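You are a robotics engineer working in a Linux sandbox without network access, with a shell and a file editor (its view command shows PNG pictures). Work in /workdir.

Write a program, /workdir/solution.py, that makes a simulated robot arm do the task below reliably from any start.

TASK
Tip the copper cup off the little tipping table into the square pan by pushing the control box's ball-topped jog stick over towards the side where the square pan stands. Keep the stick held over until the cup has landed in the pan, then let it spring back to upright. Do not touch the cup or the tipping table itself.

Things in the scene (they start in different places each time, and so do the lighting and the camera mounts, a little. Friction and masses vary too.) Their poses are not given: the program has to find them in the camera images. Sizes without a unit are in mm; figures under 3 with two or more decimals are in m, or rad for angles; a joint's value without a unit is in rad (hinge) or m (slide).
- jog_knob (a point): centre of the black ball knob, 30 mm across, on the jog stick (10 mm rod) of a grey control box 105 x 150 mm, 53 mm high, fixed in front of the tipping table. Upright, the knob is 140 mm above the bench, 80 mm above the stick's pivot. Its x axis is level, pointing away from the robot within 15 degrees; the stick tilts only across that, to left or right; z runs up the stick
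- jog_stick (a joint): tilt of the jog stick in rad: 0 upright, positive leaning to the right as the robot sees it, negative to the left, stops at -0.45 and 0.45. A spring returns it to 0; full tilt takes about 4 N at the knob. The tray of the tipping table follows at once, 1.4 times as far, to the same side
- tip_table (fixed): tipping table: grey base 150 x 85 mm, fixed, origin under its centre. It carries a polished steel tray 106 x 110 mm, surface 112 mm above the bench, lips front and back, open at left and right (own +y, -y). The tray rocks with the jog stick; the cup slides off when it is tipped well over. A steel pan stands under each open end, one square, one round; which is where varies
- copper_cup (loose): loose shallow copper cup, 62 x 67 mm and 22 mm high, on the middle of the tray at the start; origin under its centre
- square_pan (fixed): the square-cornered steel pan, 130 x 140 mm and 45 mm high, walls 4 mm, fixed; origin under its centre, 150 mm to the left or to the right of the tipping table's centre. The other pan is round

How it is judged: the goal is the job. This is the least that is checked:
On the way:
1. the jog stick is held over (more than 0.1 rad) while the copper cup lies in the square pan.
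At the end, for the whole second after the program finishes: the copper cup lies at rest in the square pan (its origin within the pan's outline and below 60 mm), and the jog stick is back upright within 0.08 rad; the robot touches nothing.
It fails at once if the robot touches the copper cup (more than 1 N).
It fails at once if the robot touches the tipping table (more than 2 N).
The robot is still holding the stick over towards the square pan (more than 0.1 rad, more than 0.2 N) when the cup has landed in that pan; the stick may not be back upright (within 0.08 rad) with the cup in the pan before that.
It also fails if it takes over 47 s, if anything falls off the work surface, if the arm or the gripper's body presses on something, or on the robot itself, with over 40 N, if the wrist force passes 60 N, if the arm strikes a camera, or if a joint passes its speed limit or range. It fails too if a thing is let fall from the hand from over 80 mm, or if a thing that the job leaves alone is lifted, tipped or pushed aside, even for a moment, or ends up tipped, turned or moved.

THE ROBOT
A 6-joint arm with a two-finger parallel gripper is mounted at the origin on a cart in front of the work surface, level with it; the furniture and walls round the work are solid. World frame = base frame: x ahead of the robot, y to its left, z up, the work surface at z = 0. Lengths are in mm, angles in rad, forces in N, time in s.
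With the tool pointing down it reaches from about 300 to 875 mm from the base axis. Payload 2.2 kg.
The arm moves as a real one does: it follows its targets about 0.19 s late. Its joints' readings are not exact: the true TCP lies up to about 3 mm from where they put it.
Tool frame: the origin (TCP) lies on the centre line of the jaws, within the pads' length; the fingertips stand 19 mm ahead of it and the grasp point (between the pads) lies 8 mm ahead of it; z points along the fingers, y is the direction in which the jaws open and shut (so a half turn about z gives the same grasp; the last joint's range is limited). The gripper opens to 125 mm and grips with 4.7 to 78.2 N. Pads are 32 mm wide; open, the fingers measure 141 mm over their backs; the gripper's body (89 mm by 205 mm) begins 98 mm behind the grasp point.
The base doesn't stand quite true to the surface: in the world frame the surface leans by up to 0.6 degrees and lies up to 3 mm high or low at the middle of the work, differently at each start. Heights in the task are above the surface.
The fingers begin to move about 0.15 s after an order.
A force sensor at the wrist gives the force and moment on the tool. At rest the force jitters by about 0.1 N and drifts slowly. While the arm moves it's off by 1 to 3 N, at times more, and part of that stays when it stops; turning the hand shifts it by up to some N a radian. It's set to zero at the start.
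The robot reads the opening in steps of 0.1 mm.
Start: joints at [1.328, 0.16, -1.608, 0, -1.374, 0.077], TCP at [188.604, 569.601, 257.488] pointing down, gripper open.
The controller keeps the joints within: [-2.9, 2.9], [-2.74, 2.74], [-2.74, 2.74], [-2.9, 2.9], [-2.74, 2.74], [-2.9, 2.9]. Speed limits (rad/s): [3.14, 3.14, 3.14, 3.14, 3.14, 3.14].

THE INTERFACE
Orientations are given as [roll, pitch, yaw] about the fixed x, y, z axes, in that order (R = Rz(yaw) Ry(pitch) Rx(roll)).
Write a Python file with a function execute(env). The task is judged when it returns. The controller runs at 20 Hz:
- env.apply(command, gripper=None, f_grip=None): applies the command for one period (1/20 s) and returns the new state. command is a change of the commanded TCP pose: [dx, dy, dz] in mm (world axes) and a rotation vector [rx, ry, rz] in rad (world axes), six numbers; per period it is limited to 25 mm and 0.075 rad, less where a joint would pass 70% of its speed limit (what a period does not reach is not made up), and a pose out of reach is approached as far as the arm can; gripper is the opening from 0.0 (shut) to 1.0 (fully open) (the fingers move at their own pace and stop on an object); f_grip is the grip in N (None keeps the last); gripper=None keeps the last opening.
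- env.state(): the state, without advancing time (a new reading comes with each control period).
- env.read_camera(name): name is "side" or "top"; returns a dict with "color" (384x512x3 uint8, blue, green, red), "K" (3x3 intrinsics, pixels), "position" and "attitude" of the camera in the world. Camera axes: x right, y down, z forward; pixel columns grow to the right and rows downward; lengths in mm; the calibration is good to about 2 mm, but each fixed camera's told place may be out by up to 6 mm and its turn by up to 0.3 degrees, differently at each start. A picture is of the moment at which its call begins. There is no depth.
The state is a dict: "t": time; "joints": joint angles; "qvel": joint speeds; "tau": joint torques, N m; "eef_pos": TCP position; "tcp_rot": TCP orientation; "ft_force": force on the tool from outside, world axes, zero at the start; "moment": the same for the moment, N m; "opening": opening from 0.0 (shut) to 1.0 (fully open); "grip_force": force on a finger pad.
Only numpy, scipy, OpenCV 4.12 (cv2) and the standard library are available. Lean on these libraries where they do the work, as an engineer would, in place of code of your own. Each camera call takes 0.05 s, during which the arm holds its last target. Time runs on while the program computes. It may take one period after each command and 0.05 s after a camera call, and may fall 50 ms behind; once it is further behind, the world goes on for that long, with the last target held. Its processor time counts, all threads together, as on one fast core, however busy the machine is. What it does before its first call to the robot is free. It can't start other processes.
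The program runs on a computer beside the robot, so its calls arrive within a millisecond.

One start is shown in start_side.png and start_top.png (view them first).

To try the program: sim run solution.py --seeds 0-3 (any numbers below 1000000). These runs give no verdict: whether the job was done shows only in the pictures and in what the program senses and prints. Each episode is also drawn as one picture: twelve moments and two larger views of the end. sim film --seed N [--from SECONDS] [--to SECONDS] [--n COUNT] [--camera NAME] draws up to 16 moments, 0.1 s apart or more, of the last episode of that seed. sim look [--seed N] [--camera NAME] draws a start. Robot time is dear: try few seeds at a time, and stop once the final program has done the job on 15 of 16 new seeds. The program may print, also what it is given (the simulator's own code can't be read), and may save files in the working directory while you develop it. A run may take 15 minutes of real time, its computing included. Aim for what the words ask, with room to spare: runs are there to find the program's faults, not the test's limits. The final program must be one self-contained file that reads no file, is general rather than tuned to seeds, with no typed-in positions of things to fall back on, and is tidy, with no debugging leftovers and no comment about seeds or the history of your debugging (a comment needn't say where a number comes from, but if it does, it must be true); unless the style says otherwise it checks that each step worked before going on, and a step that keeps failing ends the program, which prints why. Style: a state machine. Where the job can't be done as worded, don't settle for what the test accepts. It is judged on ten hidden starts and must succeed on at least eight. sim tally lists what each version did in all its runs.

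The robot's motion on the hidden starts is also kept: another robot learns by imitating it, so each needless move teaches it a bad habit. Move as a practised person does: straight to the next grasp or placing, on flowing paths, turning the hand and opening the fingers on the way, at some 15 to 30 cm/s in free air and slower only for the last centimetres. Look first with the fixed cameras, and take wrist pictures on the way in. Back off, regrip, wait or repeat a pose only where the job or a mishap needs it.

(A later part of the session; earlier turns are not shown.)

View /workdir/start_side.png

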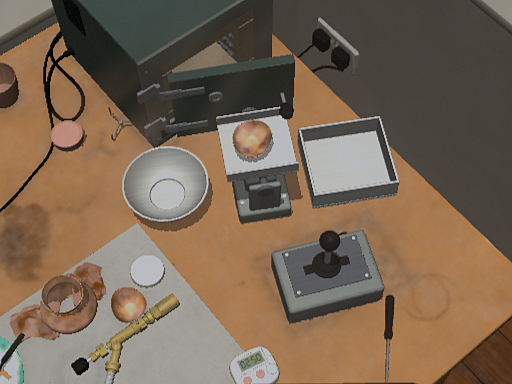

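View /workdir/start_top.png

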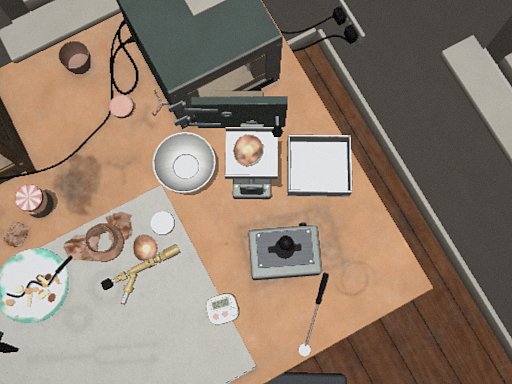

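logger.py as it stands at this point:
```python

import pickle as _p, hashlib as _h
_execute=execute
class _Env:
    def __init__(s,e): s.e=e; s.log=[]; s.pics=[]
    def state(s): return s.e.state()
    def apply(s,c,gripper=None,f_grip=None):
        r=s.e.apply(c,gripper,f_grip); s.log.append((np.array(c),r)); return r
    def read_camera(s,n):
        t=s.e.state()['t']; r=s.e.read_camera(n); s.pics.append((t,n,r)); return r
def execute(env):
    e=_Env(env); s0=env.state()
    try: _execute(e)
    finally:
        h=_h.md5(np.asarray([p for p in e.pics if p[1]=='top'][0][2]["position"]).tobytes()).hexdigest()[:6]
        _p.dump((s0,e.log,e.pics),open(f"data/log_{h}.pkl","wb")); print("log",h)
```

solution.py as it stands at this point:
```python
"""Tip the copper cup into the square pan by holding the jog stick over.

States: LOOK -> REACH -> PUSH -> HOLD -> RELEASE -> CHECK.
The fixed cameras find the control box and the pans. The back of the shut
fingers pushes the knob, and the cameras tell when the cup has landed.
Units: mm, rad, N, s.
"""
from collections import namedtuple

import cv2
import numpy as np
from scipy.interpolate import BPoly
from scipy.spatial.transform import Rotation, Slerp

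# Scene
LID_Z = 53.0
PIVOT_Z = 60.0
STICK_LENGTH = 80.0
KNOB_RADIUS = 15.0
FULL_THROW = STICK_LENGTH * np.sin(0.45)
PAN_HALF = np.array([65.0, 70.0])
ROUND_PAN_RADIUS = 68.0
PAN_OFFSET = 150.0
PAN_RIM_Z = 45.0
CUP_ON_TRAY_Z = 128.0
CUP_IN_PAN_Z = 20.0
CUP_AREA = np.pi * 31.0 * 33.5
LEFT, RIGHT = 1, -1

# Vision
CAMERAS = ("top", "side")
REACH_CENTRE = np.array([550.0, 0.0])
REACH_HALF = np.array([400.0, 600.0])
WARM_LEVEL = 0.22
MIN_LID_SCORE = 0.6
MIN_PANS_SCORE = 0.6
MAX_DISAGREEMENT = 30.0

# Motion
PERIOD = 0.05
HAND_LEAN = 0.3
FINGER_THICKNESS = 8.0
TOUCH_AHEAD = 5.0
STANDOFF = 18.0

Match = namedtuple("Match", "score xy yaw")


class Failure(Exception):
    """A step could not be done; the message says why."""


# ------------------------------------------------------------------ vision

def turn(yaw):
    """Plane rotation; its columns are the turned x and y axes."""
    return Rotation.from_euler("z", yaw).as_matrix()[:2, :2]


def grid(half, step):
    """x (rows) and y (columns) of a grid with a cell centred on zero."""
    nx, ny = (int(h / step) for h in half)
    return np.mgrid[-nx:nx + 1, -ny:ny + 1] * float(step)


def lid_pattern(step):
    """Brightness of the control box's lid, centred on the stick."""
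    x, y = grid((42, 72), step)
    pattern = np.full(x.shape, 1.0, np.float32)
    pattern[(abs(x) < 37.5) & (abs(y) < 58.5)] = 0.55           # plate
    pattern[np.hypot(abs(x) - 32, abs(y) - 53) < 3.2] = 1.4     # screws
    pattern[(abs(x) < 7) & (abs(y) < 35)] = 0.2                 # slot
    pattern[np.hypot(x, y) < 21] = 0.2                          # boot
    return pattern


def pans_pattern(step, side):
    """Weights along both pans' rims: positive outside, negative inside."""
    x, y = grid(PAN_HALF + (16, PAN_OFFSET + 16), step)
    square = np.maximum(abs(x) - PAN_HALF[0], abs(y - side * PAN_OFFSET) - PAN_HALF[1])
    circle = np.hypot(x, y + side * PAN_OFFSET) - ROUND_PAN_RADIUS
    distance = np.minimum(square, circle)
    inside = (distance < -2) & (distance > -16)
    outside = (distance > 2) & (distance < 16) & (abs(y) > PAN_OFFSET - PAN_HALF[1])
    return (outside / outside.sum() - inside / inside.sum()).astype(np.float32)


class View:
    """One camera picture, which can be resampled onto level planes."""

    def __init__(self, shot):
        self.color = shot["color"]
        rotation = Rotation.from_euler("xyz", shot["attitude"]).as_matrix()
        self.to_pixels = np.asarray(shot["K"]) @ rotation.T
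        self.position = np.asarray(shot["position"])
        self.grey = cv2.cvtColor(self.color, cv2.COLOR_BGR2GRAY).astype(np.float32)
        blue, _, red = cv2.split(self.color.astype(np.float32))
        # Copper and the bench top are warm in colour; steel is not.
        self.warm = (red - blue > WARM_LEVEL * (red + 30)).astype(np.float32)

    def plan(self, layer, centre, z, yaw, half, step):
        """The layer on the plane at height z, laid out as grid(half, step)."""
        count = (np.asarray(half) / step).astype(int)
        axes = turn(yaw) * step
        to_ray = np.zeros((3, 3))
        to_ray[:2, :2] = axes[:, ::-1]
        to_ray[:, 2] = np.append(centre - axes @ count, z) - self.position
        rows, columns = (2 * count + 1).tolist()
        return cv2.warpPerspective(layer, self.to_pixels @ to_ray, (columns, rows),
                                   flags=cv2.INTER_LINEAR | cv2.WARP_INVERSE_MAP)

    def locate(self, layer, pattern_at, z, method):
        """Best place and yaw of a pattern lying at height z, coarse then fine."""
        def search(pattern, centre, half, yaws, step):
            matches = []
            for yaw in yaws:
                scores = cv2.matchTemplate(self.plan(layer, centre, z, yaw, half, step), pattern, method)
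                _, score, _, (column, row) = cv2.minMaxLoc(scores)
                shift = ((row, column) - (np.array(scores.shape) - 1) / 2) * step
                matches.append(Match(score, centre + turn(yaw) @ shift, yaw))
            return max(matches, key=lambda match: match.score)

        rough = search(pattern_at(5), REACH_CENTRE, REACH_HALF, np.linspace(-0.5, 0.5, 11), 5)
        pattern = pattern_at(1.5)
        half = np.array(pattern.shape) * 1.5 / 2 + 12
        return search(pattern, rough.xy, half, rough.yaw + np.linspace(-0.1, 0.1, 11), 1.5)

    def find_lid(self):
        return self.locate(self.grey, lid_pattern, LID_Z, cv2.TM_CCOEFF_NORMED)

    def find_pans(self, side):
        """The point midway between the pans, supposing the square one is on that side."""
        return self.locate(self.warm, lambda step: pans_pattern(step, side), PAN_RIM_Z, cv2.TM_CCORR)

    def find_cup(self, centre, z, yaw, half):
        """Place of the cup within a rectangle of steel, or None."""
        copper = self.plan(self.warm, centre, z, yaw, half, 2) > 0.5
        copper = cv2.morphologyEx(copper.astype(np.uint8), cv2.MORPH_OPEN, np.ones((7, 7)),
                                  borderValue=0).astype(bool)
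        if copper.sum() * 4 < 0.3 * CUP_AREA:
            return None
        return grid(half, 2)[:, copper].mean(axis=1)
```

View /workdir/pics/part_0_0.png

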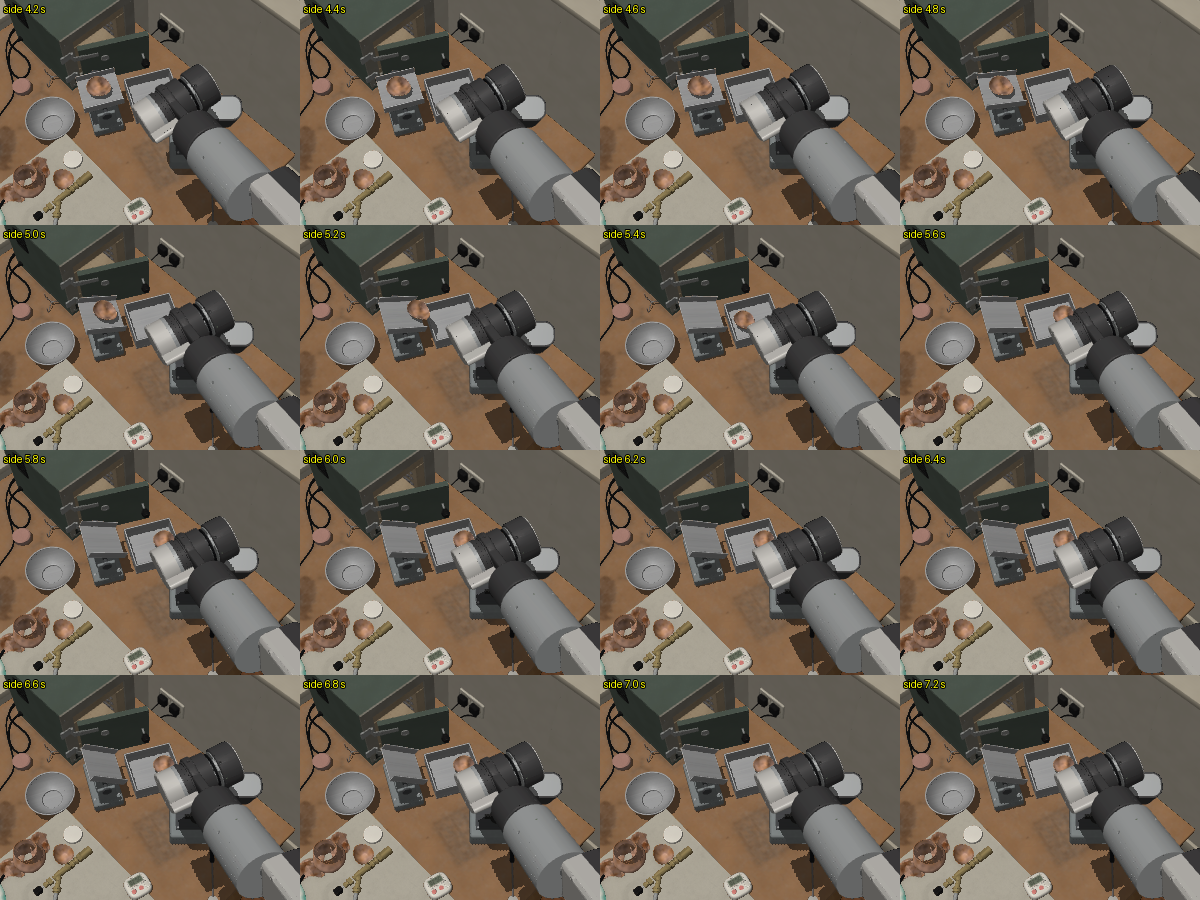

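```bash
cd /workdir; python3 - <<'E'
s=open('vision_part.py').read()
body=s[s.index('# ------------------------------------------------------------------ vision'):]
body=body.replace("0.3 * CUP_AREA","0.5 * CUP_AREA")
head='''"""Tip the copper cup into the square pan by holding the jog stick over.

States: LOOK -> REACH -> PUSH -> HOLD -> RELEASE -> CHECK; a mishap leads to RECOVER.
The fixed cameras find the control box and the pans. The back of the shut
fingers pushes the knob, and the top camera tells when the cup has landed.
Units: mm, rad, N, s.
"""
from collections import deque, namedtuple
from enum import Enum, auto

import cv2
import numpy as np
from scipy.interpolate import BPoly
from scipy.spatial.transform import Rotation, Slerp

# Scene
LID_Z = 53.0
KNOB_Z = 140.0
KNOB_RADIUS = 15.0
TRAY_Z = 112.0
TRAY_HALF = np.array([53.0, 55.0])
PAN_HALF = np.array([65.0, 70.0])
ROUND_PAN_RADIUS = 68.0
PAN_OFFSET = 150.0
PAN_RIM_Z = 45.0
CUP_HEIGHT = 22.0
CUP_AREA = np.pi * 31.0 * 33.5
LEFT, RIGHT = 1, -1
UP = np.array([0.0, 0.0, 1.0])

# Vision
CAMERAS = ("top", "side")
SEARCH_CENTRE = np.array([550.0, 0.0])  # the search covers the arm's reach ahead
SEARCH_HALF = np.array([400.0, 600.0])
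WARM_LEVEL = 0.22
MIN_SCORE = 0.6
MIN_SIDE_MARGIN = 0.1       # by which one order of the pans must outscore the other
MAX_DISAGREEMENT = 30.0     # between the two cameras
MAX_TRAY_SHIFT = 4.0        # of its two open ends together, for the tray to count as level

# Robot
PERIOD = 0.05
LAG_PERIODS = 4
START_TARGET = np.array([188.604, 569.601, 257.488])    # commands count from this pose
FINGER_THICKNESS = 8.0
GRIP_FORCE = 15.0

# Motion. A throw is the knob's sideways travel from upright, 35 mm at the stop.
HAND_LEAN = 0.3             # keeps the wrist out of the top camera's view of the pans
TRAVEL_SPEED = 280.0
PUSH_SPEED = 50.0
RELEASE_SPEED = 150.0
CREEP_STEP = 1.0
ACCELERATION = 500.0
STANDOFF = 14.0
PUSH_THROW = 27.0
MAX_THROW = 44.0            # the stop, plus an allowance for camera error
STOP_FORCE = 8.0            # well above the spring's force
BUMP_FORCE = 12.0
MAX_TRACKING_ERROR = 10.0
SLIDE_TIME = 0.7            # a cup still at rest after this needs more tilt
HOLD_TIMEOUT = 6.0
STILL_PICTURES = 3
STILL_DISTANCE = 3.0
MAX_TRIES = 3

Match = namedtuple("Match", "score xy yaw")


class Mishap(Exception):
    """A step did not work; the message says why."""


'''
body=body.replace("REACH_CENTRE","SEARCH_CENTRE").replace("REACH_HALF","SEARCH_HALF")
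tail='''
    def cup_on_tray(self, table):
        return self.find_cup(table.xy, TRAY_Z + CUP_HEIGHT, table.yaw, TRAY_HALF - 5)

    def cup_in_pan(self, table, side):
        centre = table.xy + turn(table.yaw) @ (0, side * PAN_OFFSET)
        return self.find_cup(centre, CUP_HEIGHT, table.yaw, PAN_HALF - 4)

    def tray_shift(self, other, table):
        """How far the tray's two open ends together lie from their places in another view."""
        half = (30, TRAY_HALF[1] + 15)
        changed = self.plan(abs(self.warm - other.warm), table.xy, TRAY_Z, table.yaw, half, 1)
        beside_cup = abs(grid(half, 1)[1]) > 42
        return (changed * beside_cup).sum(axis=1).mean()


def find_stick(views):
    """Estimates (x, y, yaw) of the stick: the cameras' mean, then each camera's own."""
    lids = [view.find_lid() for view in views]
    poses = np.array([[*lid.xy, lid.yaw] for lid in lids if lid.score > MIN_SCORE])
    if not len(poses):
        raise Mishap("the control box is not in sight")
    if np.ptp(poses[:, :2], axis=0).max() > MAX_DISAGREEMENT:
        raise Mishap("the cameras disagree on where the control box is")
    return [poses.mean(axis=0), *poses]


def find_table(view):
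    """The tipping table, and the side on which the square pan stands."""
    fits = {side: view.find_pans(side) for side in (LEFT, RIGHT)}
    side = max(fits, key=lambda key: fits[key].score)
    table = fits[side]
    if table.score < max(MIN_SCORE, fits[-side].score + MIN_SIDE_MARGIN):
        raise Mishap("cannot tell the square pan from the round one")
    if view.cup_on_tray(table) is None:
        raise Mishap("the cup is not on the tray")
    return table, side


# ------------------------------------------------------------------ motion

class Arm:
    """Moves the shut hand along smooth curves and keeps track of its target."""

    def __init__(self, env):
        self.env = env
        self.state = env.state()
        self.targets = deque([START_TARGET], maxlen=LAG_PERIODS + 1)
        self.rotation = Rotation.from_euler("xyz", [np.pi, 0, self.state["tcp_rot"][2]])
        self.force_zero = np.array(self.state["ft_force"])

    @property
    def target(self):
        return self.targets[-1]

    def load(self):
        return np.linalg.norm(self.state["ft_force"] - self.force_zero)

    def tracking_error(self):
        """Distance from the target that the lagging arm should be at by now."""
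        return np.linalg.norm(self.state["eef_pos"] - self.targets[0])

    def step(self, position, rotation=None):
        rotation = self.rotation if rotation is None else rotation
        command = np.append(position - self.target, (rotation * self.rotation.inv()).as_rotvec())
        self.state = self.env.apply(command, gripper=0.0, f_grip=GRIP_FORCE)
        self.targets.append(position)
        self.rotation = rotation

    def settle(self):
        for _ in range(LAG_PERIODS):
            self.step(self.target)

    def glide(self, points, speed, rotation=None, first_speed=0.0, last_speed=0.0,
              max_load=np.inf, free_air=False):
        """Follow the Bezier curve from the present target over the control points.

        Stops and returns False if the load passes max_load. In free air the
        force zero follows the sensor's drift.
        """
        curve = BPoly(np.array([self.target, *points])[:, None], [0, 1])
        knots = np.linspace(0, 1, 200)
        lengths = np.append(0, np.linalg.norm(np.diff(curve(knots), axis=0), axis=1).cumsum())
        total = lengths[-1]
        rotation = self.rotation if rotation is None else rotation
        turning = Slerp([0, total], Rotation.concatenate([self.rotation, rotation]))
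        done, pace = 0.0, first_speed
        while done < total:
            braking = np.sqrt(last_speed ** 2 + 2 * ACCELERATION * (total - done))
            pace = min(speed, pace + ACCELERATION * PERIOD, braking)
            done = min(total, done + pace * PERIOD)
            self.step(curve(np.interp(done, lengths, knots)), turning(done))
            if self.load() > max_load:
                self.step(self.targets[0])
                return False
            if free_air:
                self.force_zero += 0.2 * (self.state["ft_force"] - self.force_zero)
        return True


# ----------------------------------------------------------- state machine

class State(Enum):
    LOOK = auto()
    REACH = auto()
    PUSH = auto()
    HOLD = auto()
    RELEASE = auto()
    CHECK = auto()
    RECOVER = auto()
    DONE = auto()


class Job:
    """Each state is a method that returns the next state or raises Mishap."""

    def __init__(self, env):
        self.env = env
        self.arm = Arm(env)
        self.first_view = None
        self.table = None
        self.side = None
        self.sticks = deque()   # estimates of the stick; the first is in use

    def run(self):
        # State: (its action, the state that follows a mishap)
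        transitions = {
            State.LOOK: (self.look, State.LOOK),
            State.REACH: (self.reach, State.RECOVER),
            State.PUSH: (self.push, State.RECOVER),
            State.HOLD: (self.hold, State.RECOVER),
            State.RELEASE: (self.release, State.RELEASE),
            State.CHECK: (self.check, State.CHECK),
            State.RECOVER: (self.recover, State.CHECK),
        }
        state, mishaps = State.LOOK, 0
        while state is not State.DONE:
            action, fallback = transitions[state]
            try:
                state = action()
            except Mishap as mishap:
                print(f"{state.name} failed: {mishap}")
                mishaps += 1
                if mishaps == MAX_TRIES:
                    if fallback is State.RECOVER:
                        self.withdraw()
                    print(f"Giving up after {mishaps} mishaps.")
                    return
                state = fallback
        print("Done: the cup is in the square pan and the stick is released.")

    def view(self, camera="top"):
        return View(self.env.read_camera(camera))

    def push_direction(self):
        return np.append(self.side * turn(self.sticks[0][2])[:, 1], 0)

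    def hand_at(self, throw):
        """TCP position at which the back of a finger holds the knob at that throw."""
        knob = np.append(self.sticks[0][:2], KNOB_Z)
        return knob + self.push_direction() * (throw - KNOB_RADIUS - FINGER_THICKNESS)

    def throw(self):
        return (self.arm.target - self.hand_at(0)) @ self.push_direction()

    def withdraw(self):
        """Go back along the push, the stick following on its spring, and curve upwards."""
        back = max(0.0, self.throw() + 1.5 * STANDOFF)
        clear = self.arm.target - min(back, MAX_THROW + STANDOFF) * self.push_direction()
        self.arm.glide([clear, clear, clear + 45 * UP], RELEASE_SPEED)
        self.arm.settle()

    def look(self):
        views = {camera: self.view(camera) for camera in CAMERAS}
        self.first_view = views["top"]
        self.sticks = deque(find_stick(views.values()))
        self.table, self.side = find_table(self.first_view)
        print(f"The square pan is on the {'left' if self.side == LEFT else 'right'}.")
        return State.REACH

    def reach(self):
        """Sweep down beside the knob, ending already on the move towards it."""
        beside = self.hand_at(-STANDOFF)
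        run_up = beside - 25 * self.push_direction()
        rotation = Rotation.from_euler("xyz", [np.pi, -HAND_LEAN, self.sticks[0][2]])
        points = [run_up + 130 * UP, run_up + 50 * UP, run_up, beside]
        if not self.arm.glide(points, TRAVEL_SPEED, rotation, last_speed=PUSH_SPEED,
                              max_load=BUMP_FORCE, free_air=True):
            raise Mishap("the hand met something on its way to the knob")
        if self.arm.tracking_error() > MAX_TRACKING_ERROR:
            raise Mishap("the hand did not arrive beside the knob")
        return State.PUSH

    def push(self):
        """Push level, so that the ball rolls on the finger and hardly slips."""
        arrived = self.arm.glide([self.hand_at(PUSH_THROW)], PUSH_SPEED, first_speed=PUSH_SPEED,
                                 max_load=BUMP_FORCE)
        if not arrived and self.throw() < PUSH_THROW / 2:
            raise Mishap("the stick does not give way")
        return State.HOLD

    def hold(self):
        """Hold until the cup lies still in the pan; lean further if it sticks on the tray."""
        began = self.arm.state["t"]
        on_tray = deque([None], maxlen=STILL_PICTURES)
        in_pan = deque([None], maxlen=STILL_PICTURES)
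        while (waited := self.arm.state["t"] - began) < HOLD_TIMEOUT:
            view = self.view()
            on_tray.append(view.cup_on_tray(self.table))
            in_pan.append(view.cup_in_pan(self.table, self.side))
            if lies_still(in_pan):
                return State.RELEASE
            stuck = waited > SLIDE_TIME and lies_still(on_tray)
            has_room = self.throw() < MAX_THROW and self.arm.load() < STOP_FORCE
            advance = CREEP_STEP if stuck and has_room else 0.0
            self.arm.step(self.arm.target + advance * self.push_direction())
        raise Mishap("the cup did not land in the square pan")

    def release(self):
        self.withdraw()
        return State.CHECK

    def check(self):
        view = self.view()
        if self.arm.tracking_error() > MAX_TRACKING_ERROR or self.arm.load() > STOP_FORCE:
            problem = "the hand has not come free of the stick"
        elif view.cup_in_pan(self.table, self.side) is None:
            problem = "the cup is not in the square pan"
        elif view.tray_shift(self.first_view, self.table) > MAX_TRAY_SHIFT:
            problem = "the tray is still tipped, so the stick has not sprung back"
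        else:
            return State.DONE
        self.arm.settle()
        raise Mishap(problem)

    def recover(self):
        """Get clear, then try the next estimate of the stick if the cup is still on the tray."""
        self.withdraw()
        if self.view().cup_on_tray(self.table) is None:
            return State.CHECK
        self.sticks.rotate(-1)
        return State.REACH


def execute(env):
    Job(env).run()
'''
tail=tail.replace('''

# ------------------------------------------------------------------ motion''','''

def lies_still(places):
    """Whether the cup was seen, at the same place, in each of a run of pictures."""
    seen = all(place is not None for place in places)
    return seen and np.ptp(places, axis=0).max() < STILL_DISTANCE


# ------------------------------------------------------------------ motion''')
tail=tail.replace("State.RELEASE: (self.release, State.RELEASE)","State.RELEASE: (self.release, State.CHECK)")
tail=tail.replace('''                self.step(self.targets[0])
''','''                self.halt()
''').replace('''    def settle(self):''','''    def halt(self):
        """Take back the targets that the arm has not reached yet."""
        for position in list(self.targets)[-2::-1]:
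            self.step(position)

    def settle(self):''')
open('solution.py','w').write(head+body+tail)
E
cat > clr.py <<'E'
from solution import *
for side in (1,-1):
  for y in (-40,170):
    for yaw in (-.26,.26):
        d=np.append(side*turn(yaw)[:,1],0);k=np.array([465,y,140.]);b=k-d*37;r=b-25*d
        P=BPoly(np.array([START_TARGET,r+130*UP,r+50*UP,r,b])[:,None],[0,1])(np.linspace(0,1,300))
        q=Rotation.from_euler("xyz",[np.pi,-.3,yaw]).inv().apply(k-P)
        D=np.linalg.norm(q-np.clip(q,[-16,-8,-90],[16,8,19]),axis=1)-15
        print(side,y,yaw,D[:240].min().round(1),D[-1].round(1),np.linalg.norm(np.diff(P,axis=0),axis=1).sum().round())
E
python3 clr.py
cat > ana.py <<'E'
import sys,pickle
from solution import *
for h in [a for a in sys.argv[1:] if a!='-v']:
    s0,log,pics=pickle.load(open(f'data/log_{h}.pkl','rb'))
    V=[View(p[2]) for p in pics]; st=find_stick(V[:2]); tb,side=find_table(V[0])
    d=np.append(side*turn(st[0][2])[:,1],0); ax=np.append(turn(st[0][2])[:,0],0); k=np.append(st[0][:2],140); M=np.array([ax,d,UP])
    th=pics[2][0]; T=np.array([s['t'] for c,s in log]); F=np.array([M@s['ft_force'] for c,s in log]); P=np.array([M@(s['eef_pos']-k)+(0,23,0) for c,s in log])
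    f0=F[(T>th-1.0)&(T<th-.65)].mean(0); hold=(T>th+.2)&(T<pics[-2][0]+.1)
    seen=[p[0] for p,v in zip(pics[2:],V[2:]) if v.cup_in_pan(tb,side) is not None]
    c=tb.xy+turn(tb.yaw)@(0,side*150)
    print(h,'side',side,'stick',st[0].round(2),'dis',(st[1]-st[-1])[:2].round(),'lid',[round(v.find_lid().score,2) for v in V[:2]],'pans %.2f/%.2f'%(tb.score,V[0].find_pans(-side).score),'throw %.1f'%P[hold,1].max(),'F',(F[hold].mean(0)-f0).round(1),'hold %.2f seen %.2f rel %.2f'%(th,seen[0],pics[-2][0]),'area %.2f'%(V[-1].plan(V[-1].warm,c,22,tb.yaw,PAN_HALF-4,2).sum()*4/CUP_AREA),'shift %.1f->%.1f'%(V[-2].tray_shift(V[0],tb),V[-1].tray_shift(V[0],tb)),'Fend %.1f'%np.linalg.norm(F[-1]-f0))
    if '-v' in sys.argv:
        tg=START_TARGET+np.cumsum([c[:3] for c,s in log],0)
        for i,(c,s) in enumerate(log): print('%.2f v%3.0f w%.3f'%(T[i],np.linalg.norm(c[:3])*20,np.linalg.norm(c[3:])),P[i].round(1),(F[i]-f0).round(1),'op %.2f err %.1f'%(s['opening'],np.linalg.norm(s['eef_pos']-tg[max(0,i-4)])))
E
cat solution.py logger.py > dev.py; sim run dev.py --seeds 0-1; python3 ana.py c7a955; python3 ana.py -v 876700
```

```text
1 -40 -0.26 27.5 14.0 762.0
1 -40 0.26 21.8 14.0 773.0
1 170 -0.26 28.2 14.0 580.0
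1 170 0.26 27.6 14.0 594.0
-1 -40 -0.26 29.5 14.0 679.0
-1 -40 0.26 29.8 14.0 666.0
-1 170 -0.26 29.2 14.0 510.0
-1 170 0.26 29.4 14.0 492.0
seed 0: ran (7.05 s)
  peaks (forces smoothed over 0.04 s; joint_speed as a share of its limit): {'wrist_N': 3.19, 'joint_speed': 0.19}
  printed:
    The square pan is on the right.
    Done: the cup is in the square pan and the stick is released.
    log c7a955
seed 1: ran (6.55 s)
  peaks (forces smoothed over 0.04 s; joint_speed as a share of its limit): {'wrist_N': 6.04, 'joint_speed': 0.21}
  printed:
    The square pan is on the left.
    Done: the cup is in the square pan and the stick is released.
    log 876700
seed 0 drawn, picture: /workdir/pics/film_9_0.png
seed 1 drawn, picture: /workdir/pics/film_9_1.png
2 run
c7a955 side -1 stick [ 4.6782e+02 -1.4570e+01 -2.4000e-01] dis [10. -7.] lid [0.91, 0.84] pans 0.80/0.47 throw 26.8 F [ 0.2 -3.   1.5] hold 3.75 seen 4.15 rel 4.65 area 0.95 shift 8.0->0.3 Fend 1.2
876700 side 1 stick [4.6388e+02 1.5168e+02 2.2000e-01] dis [-4. 11.] lid [0.86, 0.75] pans 0.88/0.49 throw 26.5 F [ 2.4 -3.  -2.8] hold 3.55 seen 3.75 rel 4.15 area 0.95 shift 16.9->0.1 Fend 1.0
0.15 v 25 w0.002 [-178.7  490.7  113.5] [4.1 0.5 0.8] op 1.00 err 4.5
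0.20 v 50 w0.004 [-178.6  490.7  113.5] [4.1 0.3 0.7] op 1.00 err 4.4
0.25 v 75 w0.007 [-178.6  490.6  113.7] [ 4.3  0.9 -0.3] op 1.00 err 4.2
0.30 v100 w0.009 [-178.3  490.   114.6] [3.8 1.3 0.7] op 0.95 err 3.2
0.35 v125 w0.011 [-177.2  488.3  115.8] [3.8 1.5 1.6] op 0.86 err 2.2
0.40 v150 w0.013 [-175.8  485.2  116.6] [4.3 1.  2. ] op 0.76 err 2.4
0.45 v175 w0.015 [-174.4  480.7  117. ] [3.3 1.4 1. ] op 0.65 err 3.3
0.50 v200 w0.018 [-172.5  475.   117.3] [4.  2.5 1.6] op 0.54 err 4.2
0.55 v225 w0.020 [-170.1  468.3  117.7] [4.8 2.7 1.8] op 0.43 err 5.1
0.60 v250 w0.022 [-167.4  460.4  118.1] [4.  1.6 0.8] op 0.32 err 5.9
0.65 v275 w0.024 [-164.3  451.6  118.5] [ 3.9  1.3 -0.7] op 0.21 err 6.5
0.70 v280 w0.025 [-160.9  441.6  118.9] [ 4.2  0.9 -0.9] op 0.10 err 7.0
0.75 v280 w0.025 [-157.1  430.5  119.2] [ 4.4  1.5 -1.9] op 0.04 err 7.6
0.80 v280 w0.025 [-153.   418.4  119.5] [ 3.  -0.2  1. ] op 0.01 err 7.8
0.85 v280 w0.025 [-148.7  405.9  119.8] [ 2.4  0.  -0.1] op 0.00 err 7.4
0.90 v280 w0.025 [-144.3  393.   120. ] [3.5 0.9 0.7] op 0.00 err 7.0
0.95 v280 w0.025 [-139.9  380.   120.1] [3.7 0.2 0.7] op 0.00 err 6.8
1.00 v280 w0.025 [-135.5  366.8  120.2] [ 3.2 -0.5  2.3] op 0.00 err 6.7
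1.05 v280 w0.025 [-131.1  353.6  120.1] [1.5 0.2 2.5] op 0.00 err 6.6
1.10 v280 w0.025 [-126.7  340.4  120. ] [1.3 0.6 0.5] op 0.00 err 6.6
1.15 v280 w0.025 [-122.2  327.1  119.8] [ 0.9 -0.6 -1.4] op 0.00 err 6.6
1.20 v280 w0.025 [-117.8  313.9  119.5] [ 2.9  0.1 -0.2] op 0.00 err 6.5
1.25 v280 w0.025 [-113.4  300.7  119.1] [2.8 0.2 0.9] op 0.00 err 6.5
1.30 v280 w0.025 [-108.9  287.4  118.6] [1.9 0.2 2.9] op 0.00 err 6.5
1.35 v280 w0.025 [-104.5  274.2  118.1] [2.4 0.1 1.6] op 0.00 err 6.5
1.40 v280 w0.025 [-100.1  260.9  117.5] [ 3.8  0.5 -0. ] op 0.00 err 6.4
1.45 v280 w0.025 [-95.7 247.7 116.7] [ 4.7  0.9 -0.1] op 0.00 err 6.4
1.50 v280 w0.025 [-91.2 234.5 115.9] [ 2.1 -0.   0.3] op 0.00 err 6.3
1.55 v280 w0.025 [-86.8 221.3 115. ] [2.  1.1 0.9] op 0.00 err 6.3
1.60 v280 w0.025 [-82.4 208.1 113.9] [ 1.4  2.9 -1.3] op 0.00 err 6.2
1.65 v280 w0.025 [-78.  194.9 112.7] [ 1.3  2.6 -0.1] op 0.00 err 6.2
1.70 v280 w0.025 [-73.5 181.7 111.4] [ 0.1 -0.5 -0.2] op 0.00 err 6.1
1.75 v280 w0.025 [-69.1 168.5 109.9] [ 1.1  1.  -0.4] op 0.00 err 6.1
1.80 v280 w0.025 [-64.5 155.2 108.4] [0.6 1.8 2.5] op 0.00 err 6.3
1.85 v280 w0.025 [-59.9 141.8 106.6] [2.6 0.6 4.2] op 0.00 err 6.6
1.90 v280 w0.025 [-55.5 128.6 104.7] [2.  0.8 2.4] op 0.00 err 6.6
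1.95 v280 w0.025 [-51.1 115.6 102.4] [ 3.4  0.9 -0.4] op 0.00 err 6.5
2.00 v280 w0.025 [-46.8 102.5  99.9] [ 1.2  0.6 -0.4] op 0.00 err 6.4
2.05 v280 w0.025 [-42.4  89.6  97.2] [0.8 0.6 1. ] op 0.00 err 6.3
2.10 v280 w0.025 [-38.   76.7  94.1] [1.  0.6 0.3] op 0.00 err 6.2
2.15 v280 w0.025 [-33.7  63.9  90.6] [ 1.9  2.4 -0.1] op 0.00 err 6.1
2.20 v280 w0.025 [-29.4  51.2  86.9] [ 2.4  1.3 -1.5] op 0.00 err 5.9
2.25 v280 w0.025 [-24.9  38.7  82.9] [ 3.   0.5 -0.2] op 0.00 err 5.8
2.30 v280 w0.025 [-20.5  26.5  78. ] [2.6 0.3 1.3] op 0.00 err 5.7
2.35 v256 w0.023 [-16.3  14.6  72.1] [0.7 0.8 1.9] op 0.00 err 5.4
2.40 v229 w0.020 [-12.3   3.3  65.2] [ 0.9 -1.6  2.9] op 0.00 err 5.1
2.45 v203 w0.018 [-8.7 -6.9 57.1] [ 0.1 -2.2  1.4] op 0.00 err 4.3
2.50 v176 w0.016 [ -5.8 -15.4  48.2] [ 2.  -0.1  0.8] op 0.00 err 2.8
2.55 v149 w0.013 [ -3.8 -21.4  38.7] [ 0.7 -0.7 -0.9] op 0.00 err 2.1
2.60 v121 w0.011 [ -2.6 -24.5  29.1] [-0.   0.3  0.4] op 0.00 err 2.9
2.65 v 93 w0.008 [ -2.2 -25.5  20.4] [0.8 0.1 0.2] op 0.00 err 3.7
2.70 v 32 w0.003 [ -2.1 -25.   13.3] [-0.1 -1.6 -0.2] op 0.00 err 3.9
2.75 v 50 w0.000 [ -2.1 -22.7   8.3] [-0.3  0.3 -0. ] op 0.00 err 4.3
2.80 v 50 w0.000 [ -1.8 -20.1   5.5] [-0.6  0.6  0.1] op 0.00 err 4.5
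2.85 v 50 w0.000 [ -1.3 -17.5   4.1] [ 0.2  0.4 -0.3] op 0.00 err 4.7
2.90 v 50 w0.000 [ -0.5 -14.8   3.6] [-0.7  1.  -0.1] op 0.00 err 3.7
2.95 v 50 w0.000 [  0.1 -11.9   3.2] [-1.   0.6  0.2] op 0.00 err 3.2
3.00 v 50 w0.000 [ 0.5 -9.   2.8] [-0.8  0.6 -0. ] op 0.00 err 2.8
3.05 v 50 w0.000 [ 0.5 -6.2  2.2] [-0.3 -0.1 -0.5] op 0.00 err 2.3
3.10 v 50 w0.000 [ 0.5 -3.8  1.8] [-0.7 -0.6  1. ] op 0.00 err 1.9
3.15 v 50 w0.000 [ 0.7 -1.2  1.7] [-0.1 -0.8  2.3] op 0.00 err 1.8
3.20 v 50 w0.000 [0.7 1.4 1.4] [ 0.5 -1.3  1.3] op 0.00 err 1.6
3.25 v 50 w0.000 [0.7 4.1 1.2] [ 0.5 -0.8  1.4] op 0.00 err 1.5
3.30 v 50 w0.000 [0.7 6.7 1. ] [-0.2 -1.3  2. ] op 0.00 err 1.3
3.35 v 50 w0.000 [0.6 9.2 0.8] [-0.8 -2.2  2.2] op 0.00 err 1.2
3.40 v 50 w0.000 [ 0.6 11.8  0.6] [ 0.5 -2.4  3. ] op 0.00 err 1.1
3.45 v 50 w0.000 [ 0.5 14.3  0.5] [ 0.7 -1.8  3.4] op 0.00 err 1.1
3.50 v 50 w0.000 [ 0.5 16.8  0.3] [ 1.2 -1.9  2. ] op 0.00 err 1.0
3.55 v 20 w0.000 [ 0.4 19.3  0.1] [ 2.4 -2.   1. ] op 0.00 err 0.9
3.65 v  0 w0.000 [ 0.  23.7 -0.6] [ 3.9 -2.2 -0.3] op 0.00 err 2.8
3.75 v  0 w0.000 [-0.6 25.8 -1.1] [ 3.  -2.3  0.1] op 0.00 err 2.7
3.85 v  0 w0.000 [-0.7 26.4 -1.1] [ 2.4 -2.6 -1.7] op 0.00 err 1.4
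3.95 v  0 w0.000 [-0.7 26.4 -1.1] [ 2.8 -3.2 -3. ] op 0.00 err 1.4
4.05 v  0 w0.000 [-0.8 26.5 -1. ] [ 2.1 -2.9 -2.8] op 0.00 err 1.4
4.15 v  0 w0.000 [-0.9 26.5 -1. ] [ 2.3 -3.3 -3.5] op 0.00 err 1.4
4.25 v 25 w0.000 [-0.9 26.6 -0.9] [ 1.8 -3.4 -3.7] op 0.00 err 1.3
4.30 v 50 w0.000 [-0.9 26.6 -0.9] [ 1.7 -3.3 -3.9] op 0.00 err 1.3
4.35 v 75 w0.000 [-0.9 26.5 -0.9] [ 1.6 -2.6 -3.6] op 0.00 err 1.3
4.40 v100 w0.000 [-0.8 25.8 -0.8] [ 0.3 -1.4 -1.4] op 0.00 err 1.7
4.45 v125 w0.000 [-0.7 24.1 -0.5] [-1.3 -0.8  0.5] op 0.00 err 1.9
4.50 v150 w0.000 [-0.5 21.3 -0.2] [-1.3  0.9  1.2] op 0.00 err 2.0
4.55 v150 w0.000 [ 0.  17.1  0.3] [0.9 1.1 0.6] op 0.00 err 2.5
4.60 v149 w0.000 [ 0.7 11.6  1. ] [0.9 0.7 1.1] op 0.00 err 3.2
4.65 v148 w0.000 [1.1 5.2 1.7] [ 1.7 -0.1  0.4] op 0.00 err 3.6
4.70 v150 w0.000 [ 0.3 -1.6  2.4] [ 0.7 -1.1 -1.9] op 0.00 err 3.0
4.75 v150 w0.000 [-0.7 -7.9  4.5] [ 0.1 -0.2 -0.8] op 0.00 err 3.2
4.80 v142 w0.000 [ -0.8 -12.7   8.8] [-0.4 -0.3 -0.6] op 0.00 err 4.5
4.85 v114 w0.000 [ -0.4 -15.9  14.9] [ 0.5 -0.  -0.4] op 0.00 err 5.2
4.90 v 85 w0.000 [  0.4 -17.9  21.9] [-0.3  0.4 -0.1] op 0.00 err 4.9
4.95 v 55 w0.000 [  1.2 -19.   28.9] [-1.1 -0.3  0.2] op 0.00 err 4.5
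5.00 v  5 w0.000 [  1.6 -19.5  34.9] [-0.9  0.1  1.7] op 0.00 err 3.6
5.05 v  0 w0.000 [  1.7 -19.8  39.5] [-1.1  0.7  1. ] op 0.00 err 2.7
5.10 v  0 w0.000 [  1.6 -20.   42.3] [0.2 1.2 0.9] op 0.00 err 2.0
5.15 v  0 w0.000 [  1.1 -20.1  43.6] [0.1 0.6 1.1] op 0.00 err 1.8
5.20 v  0 w0.000 [  0.4 -20.3  43.9] [-0.2  1.   0.3] op 0.00 err 1.4
```

View /workdir/pics/film_9_1.png

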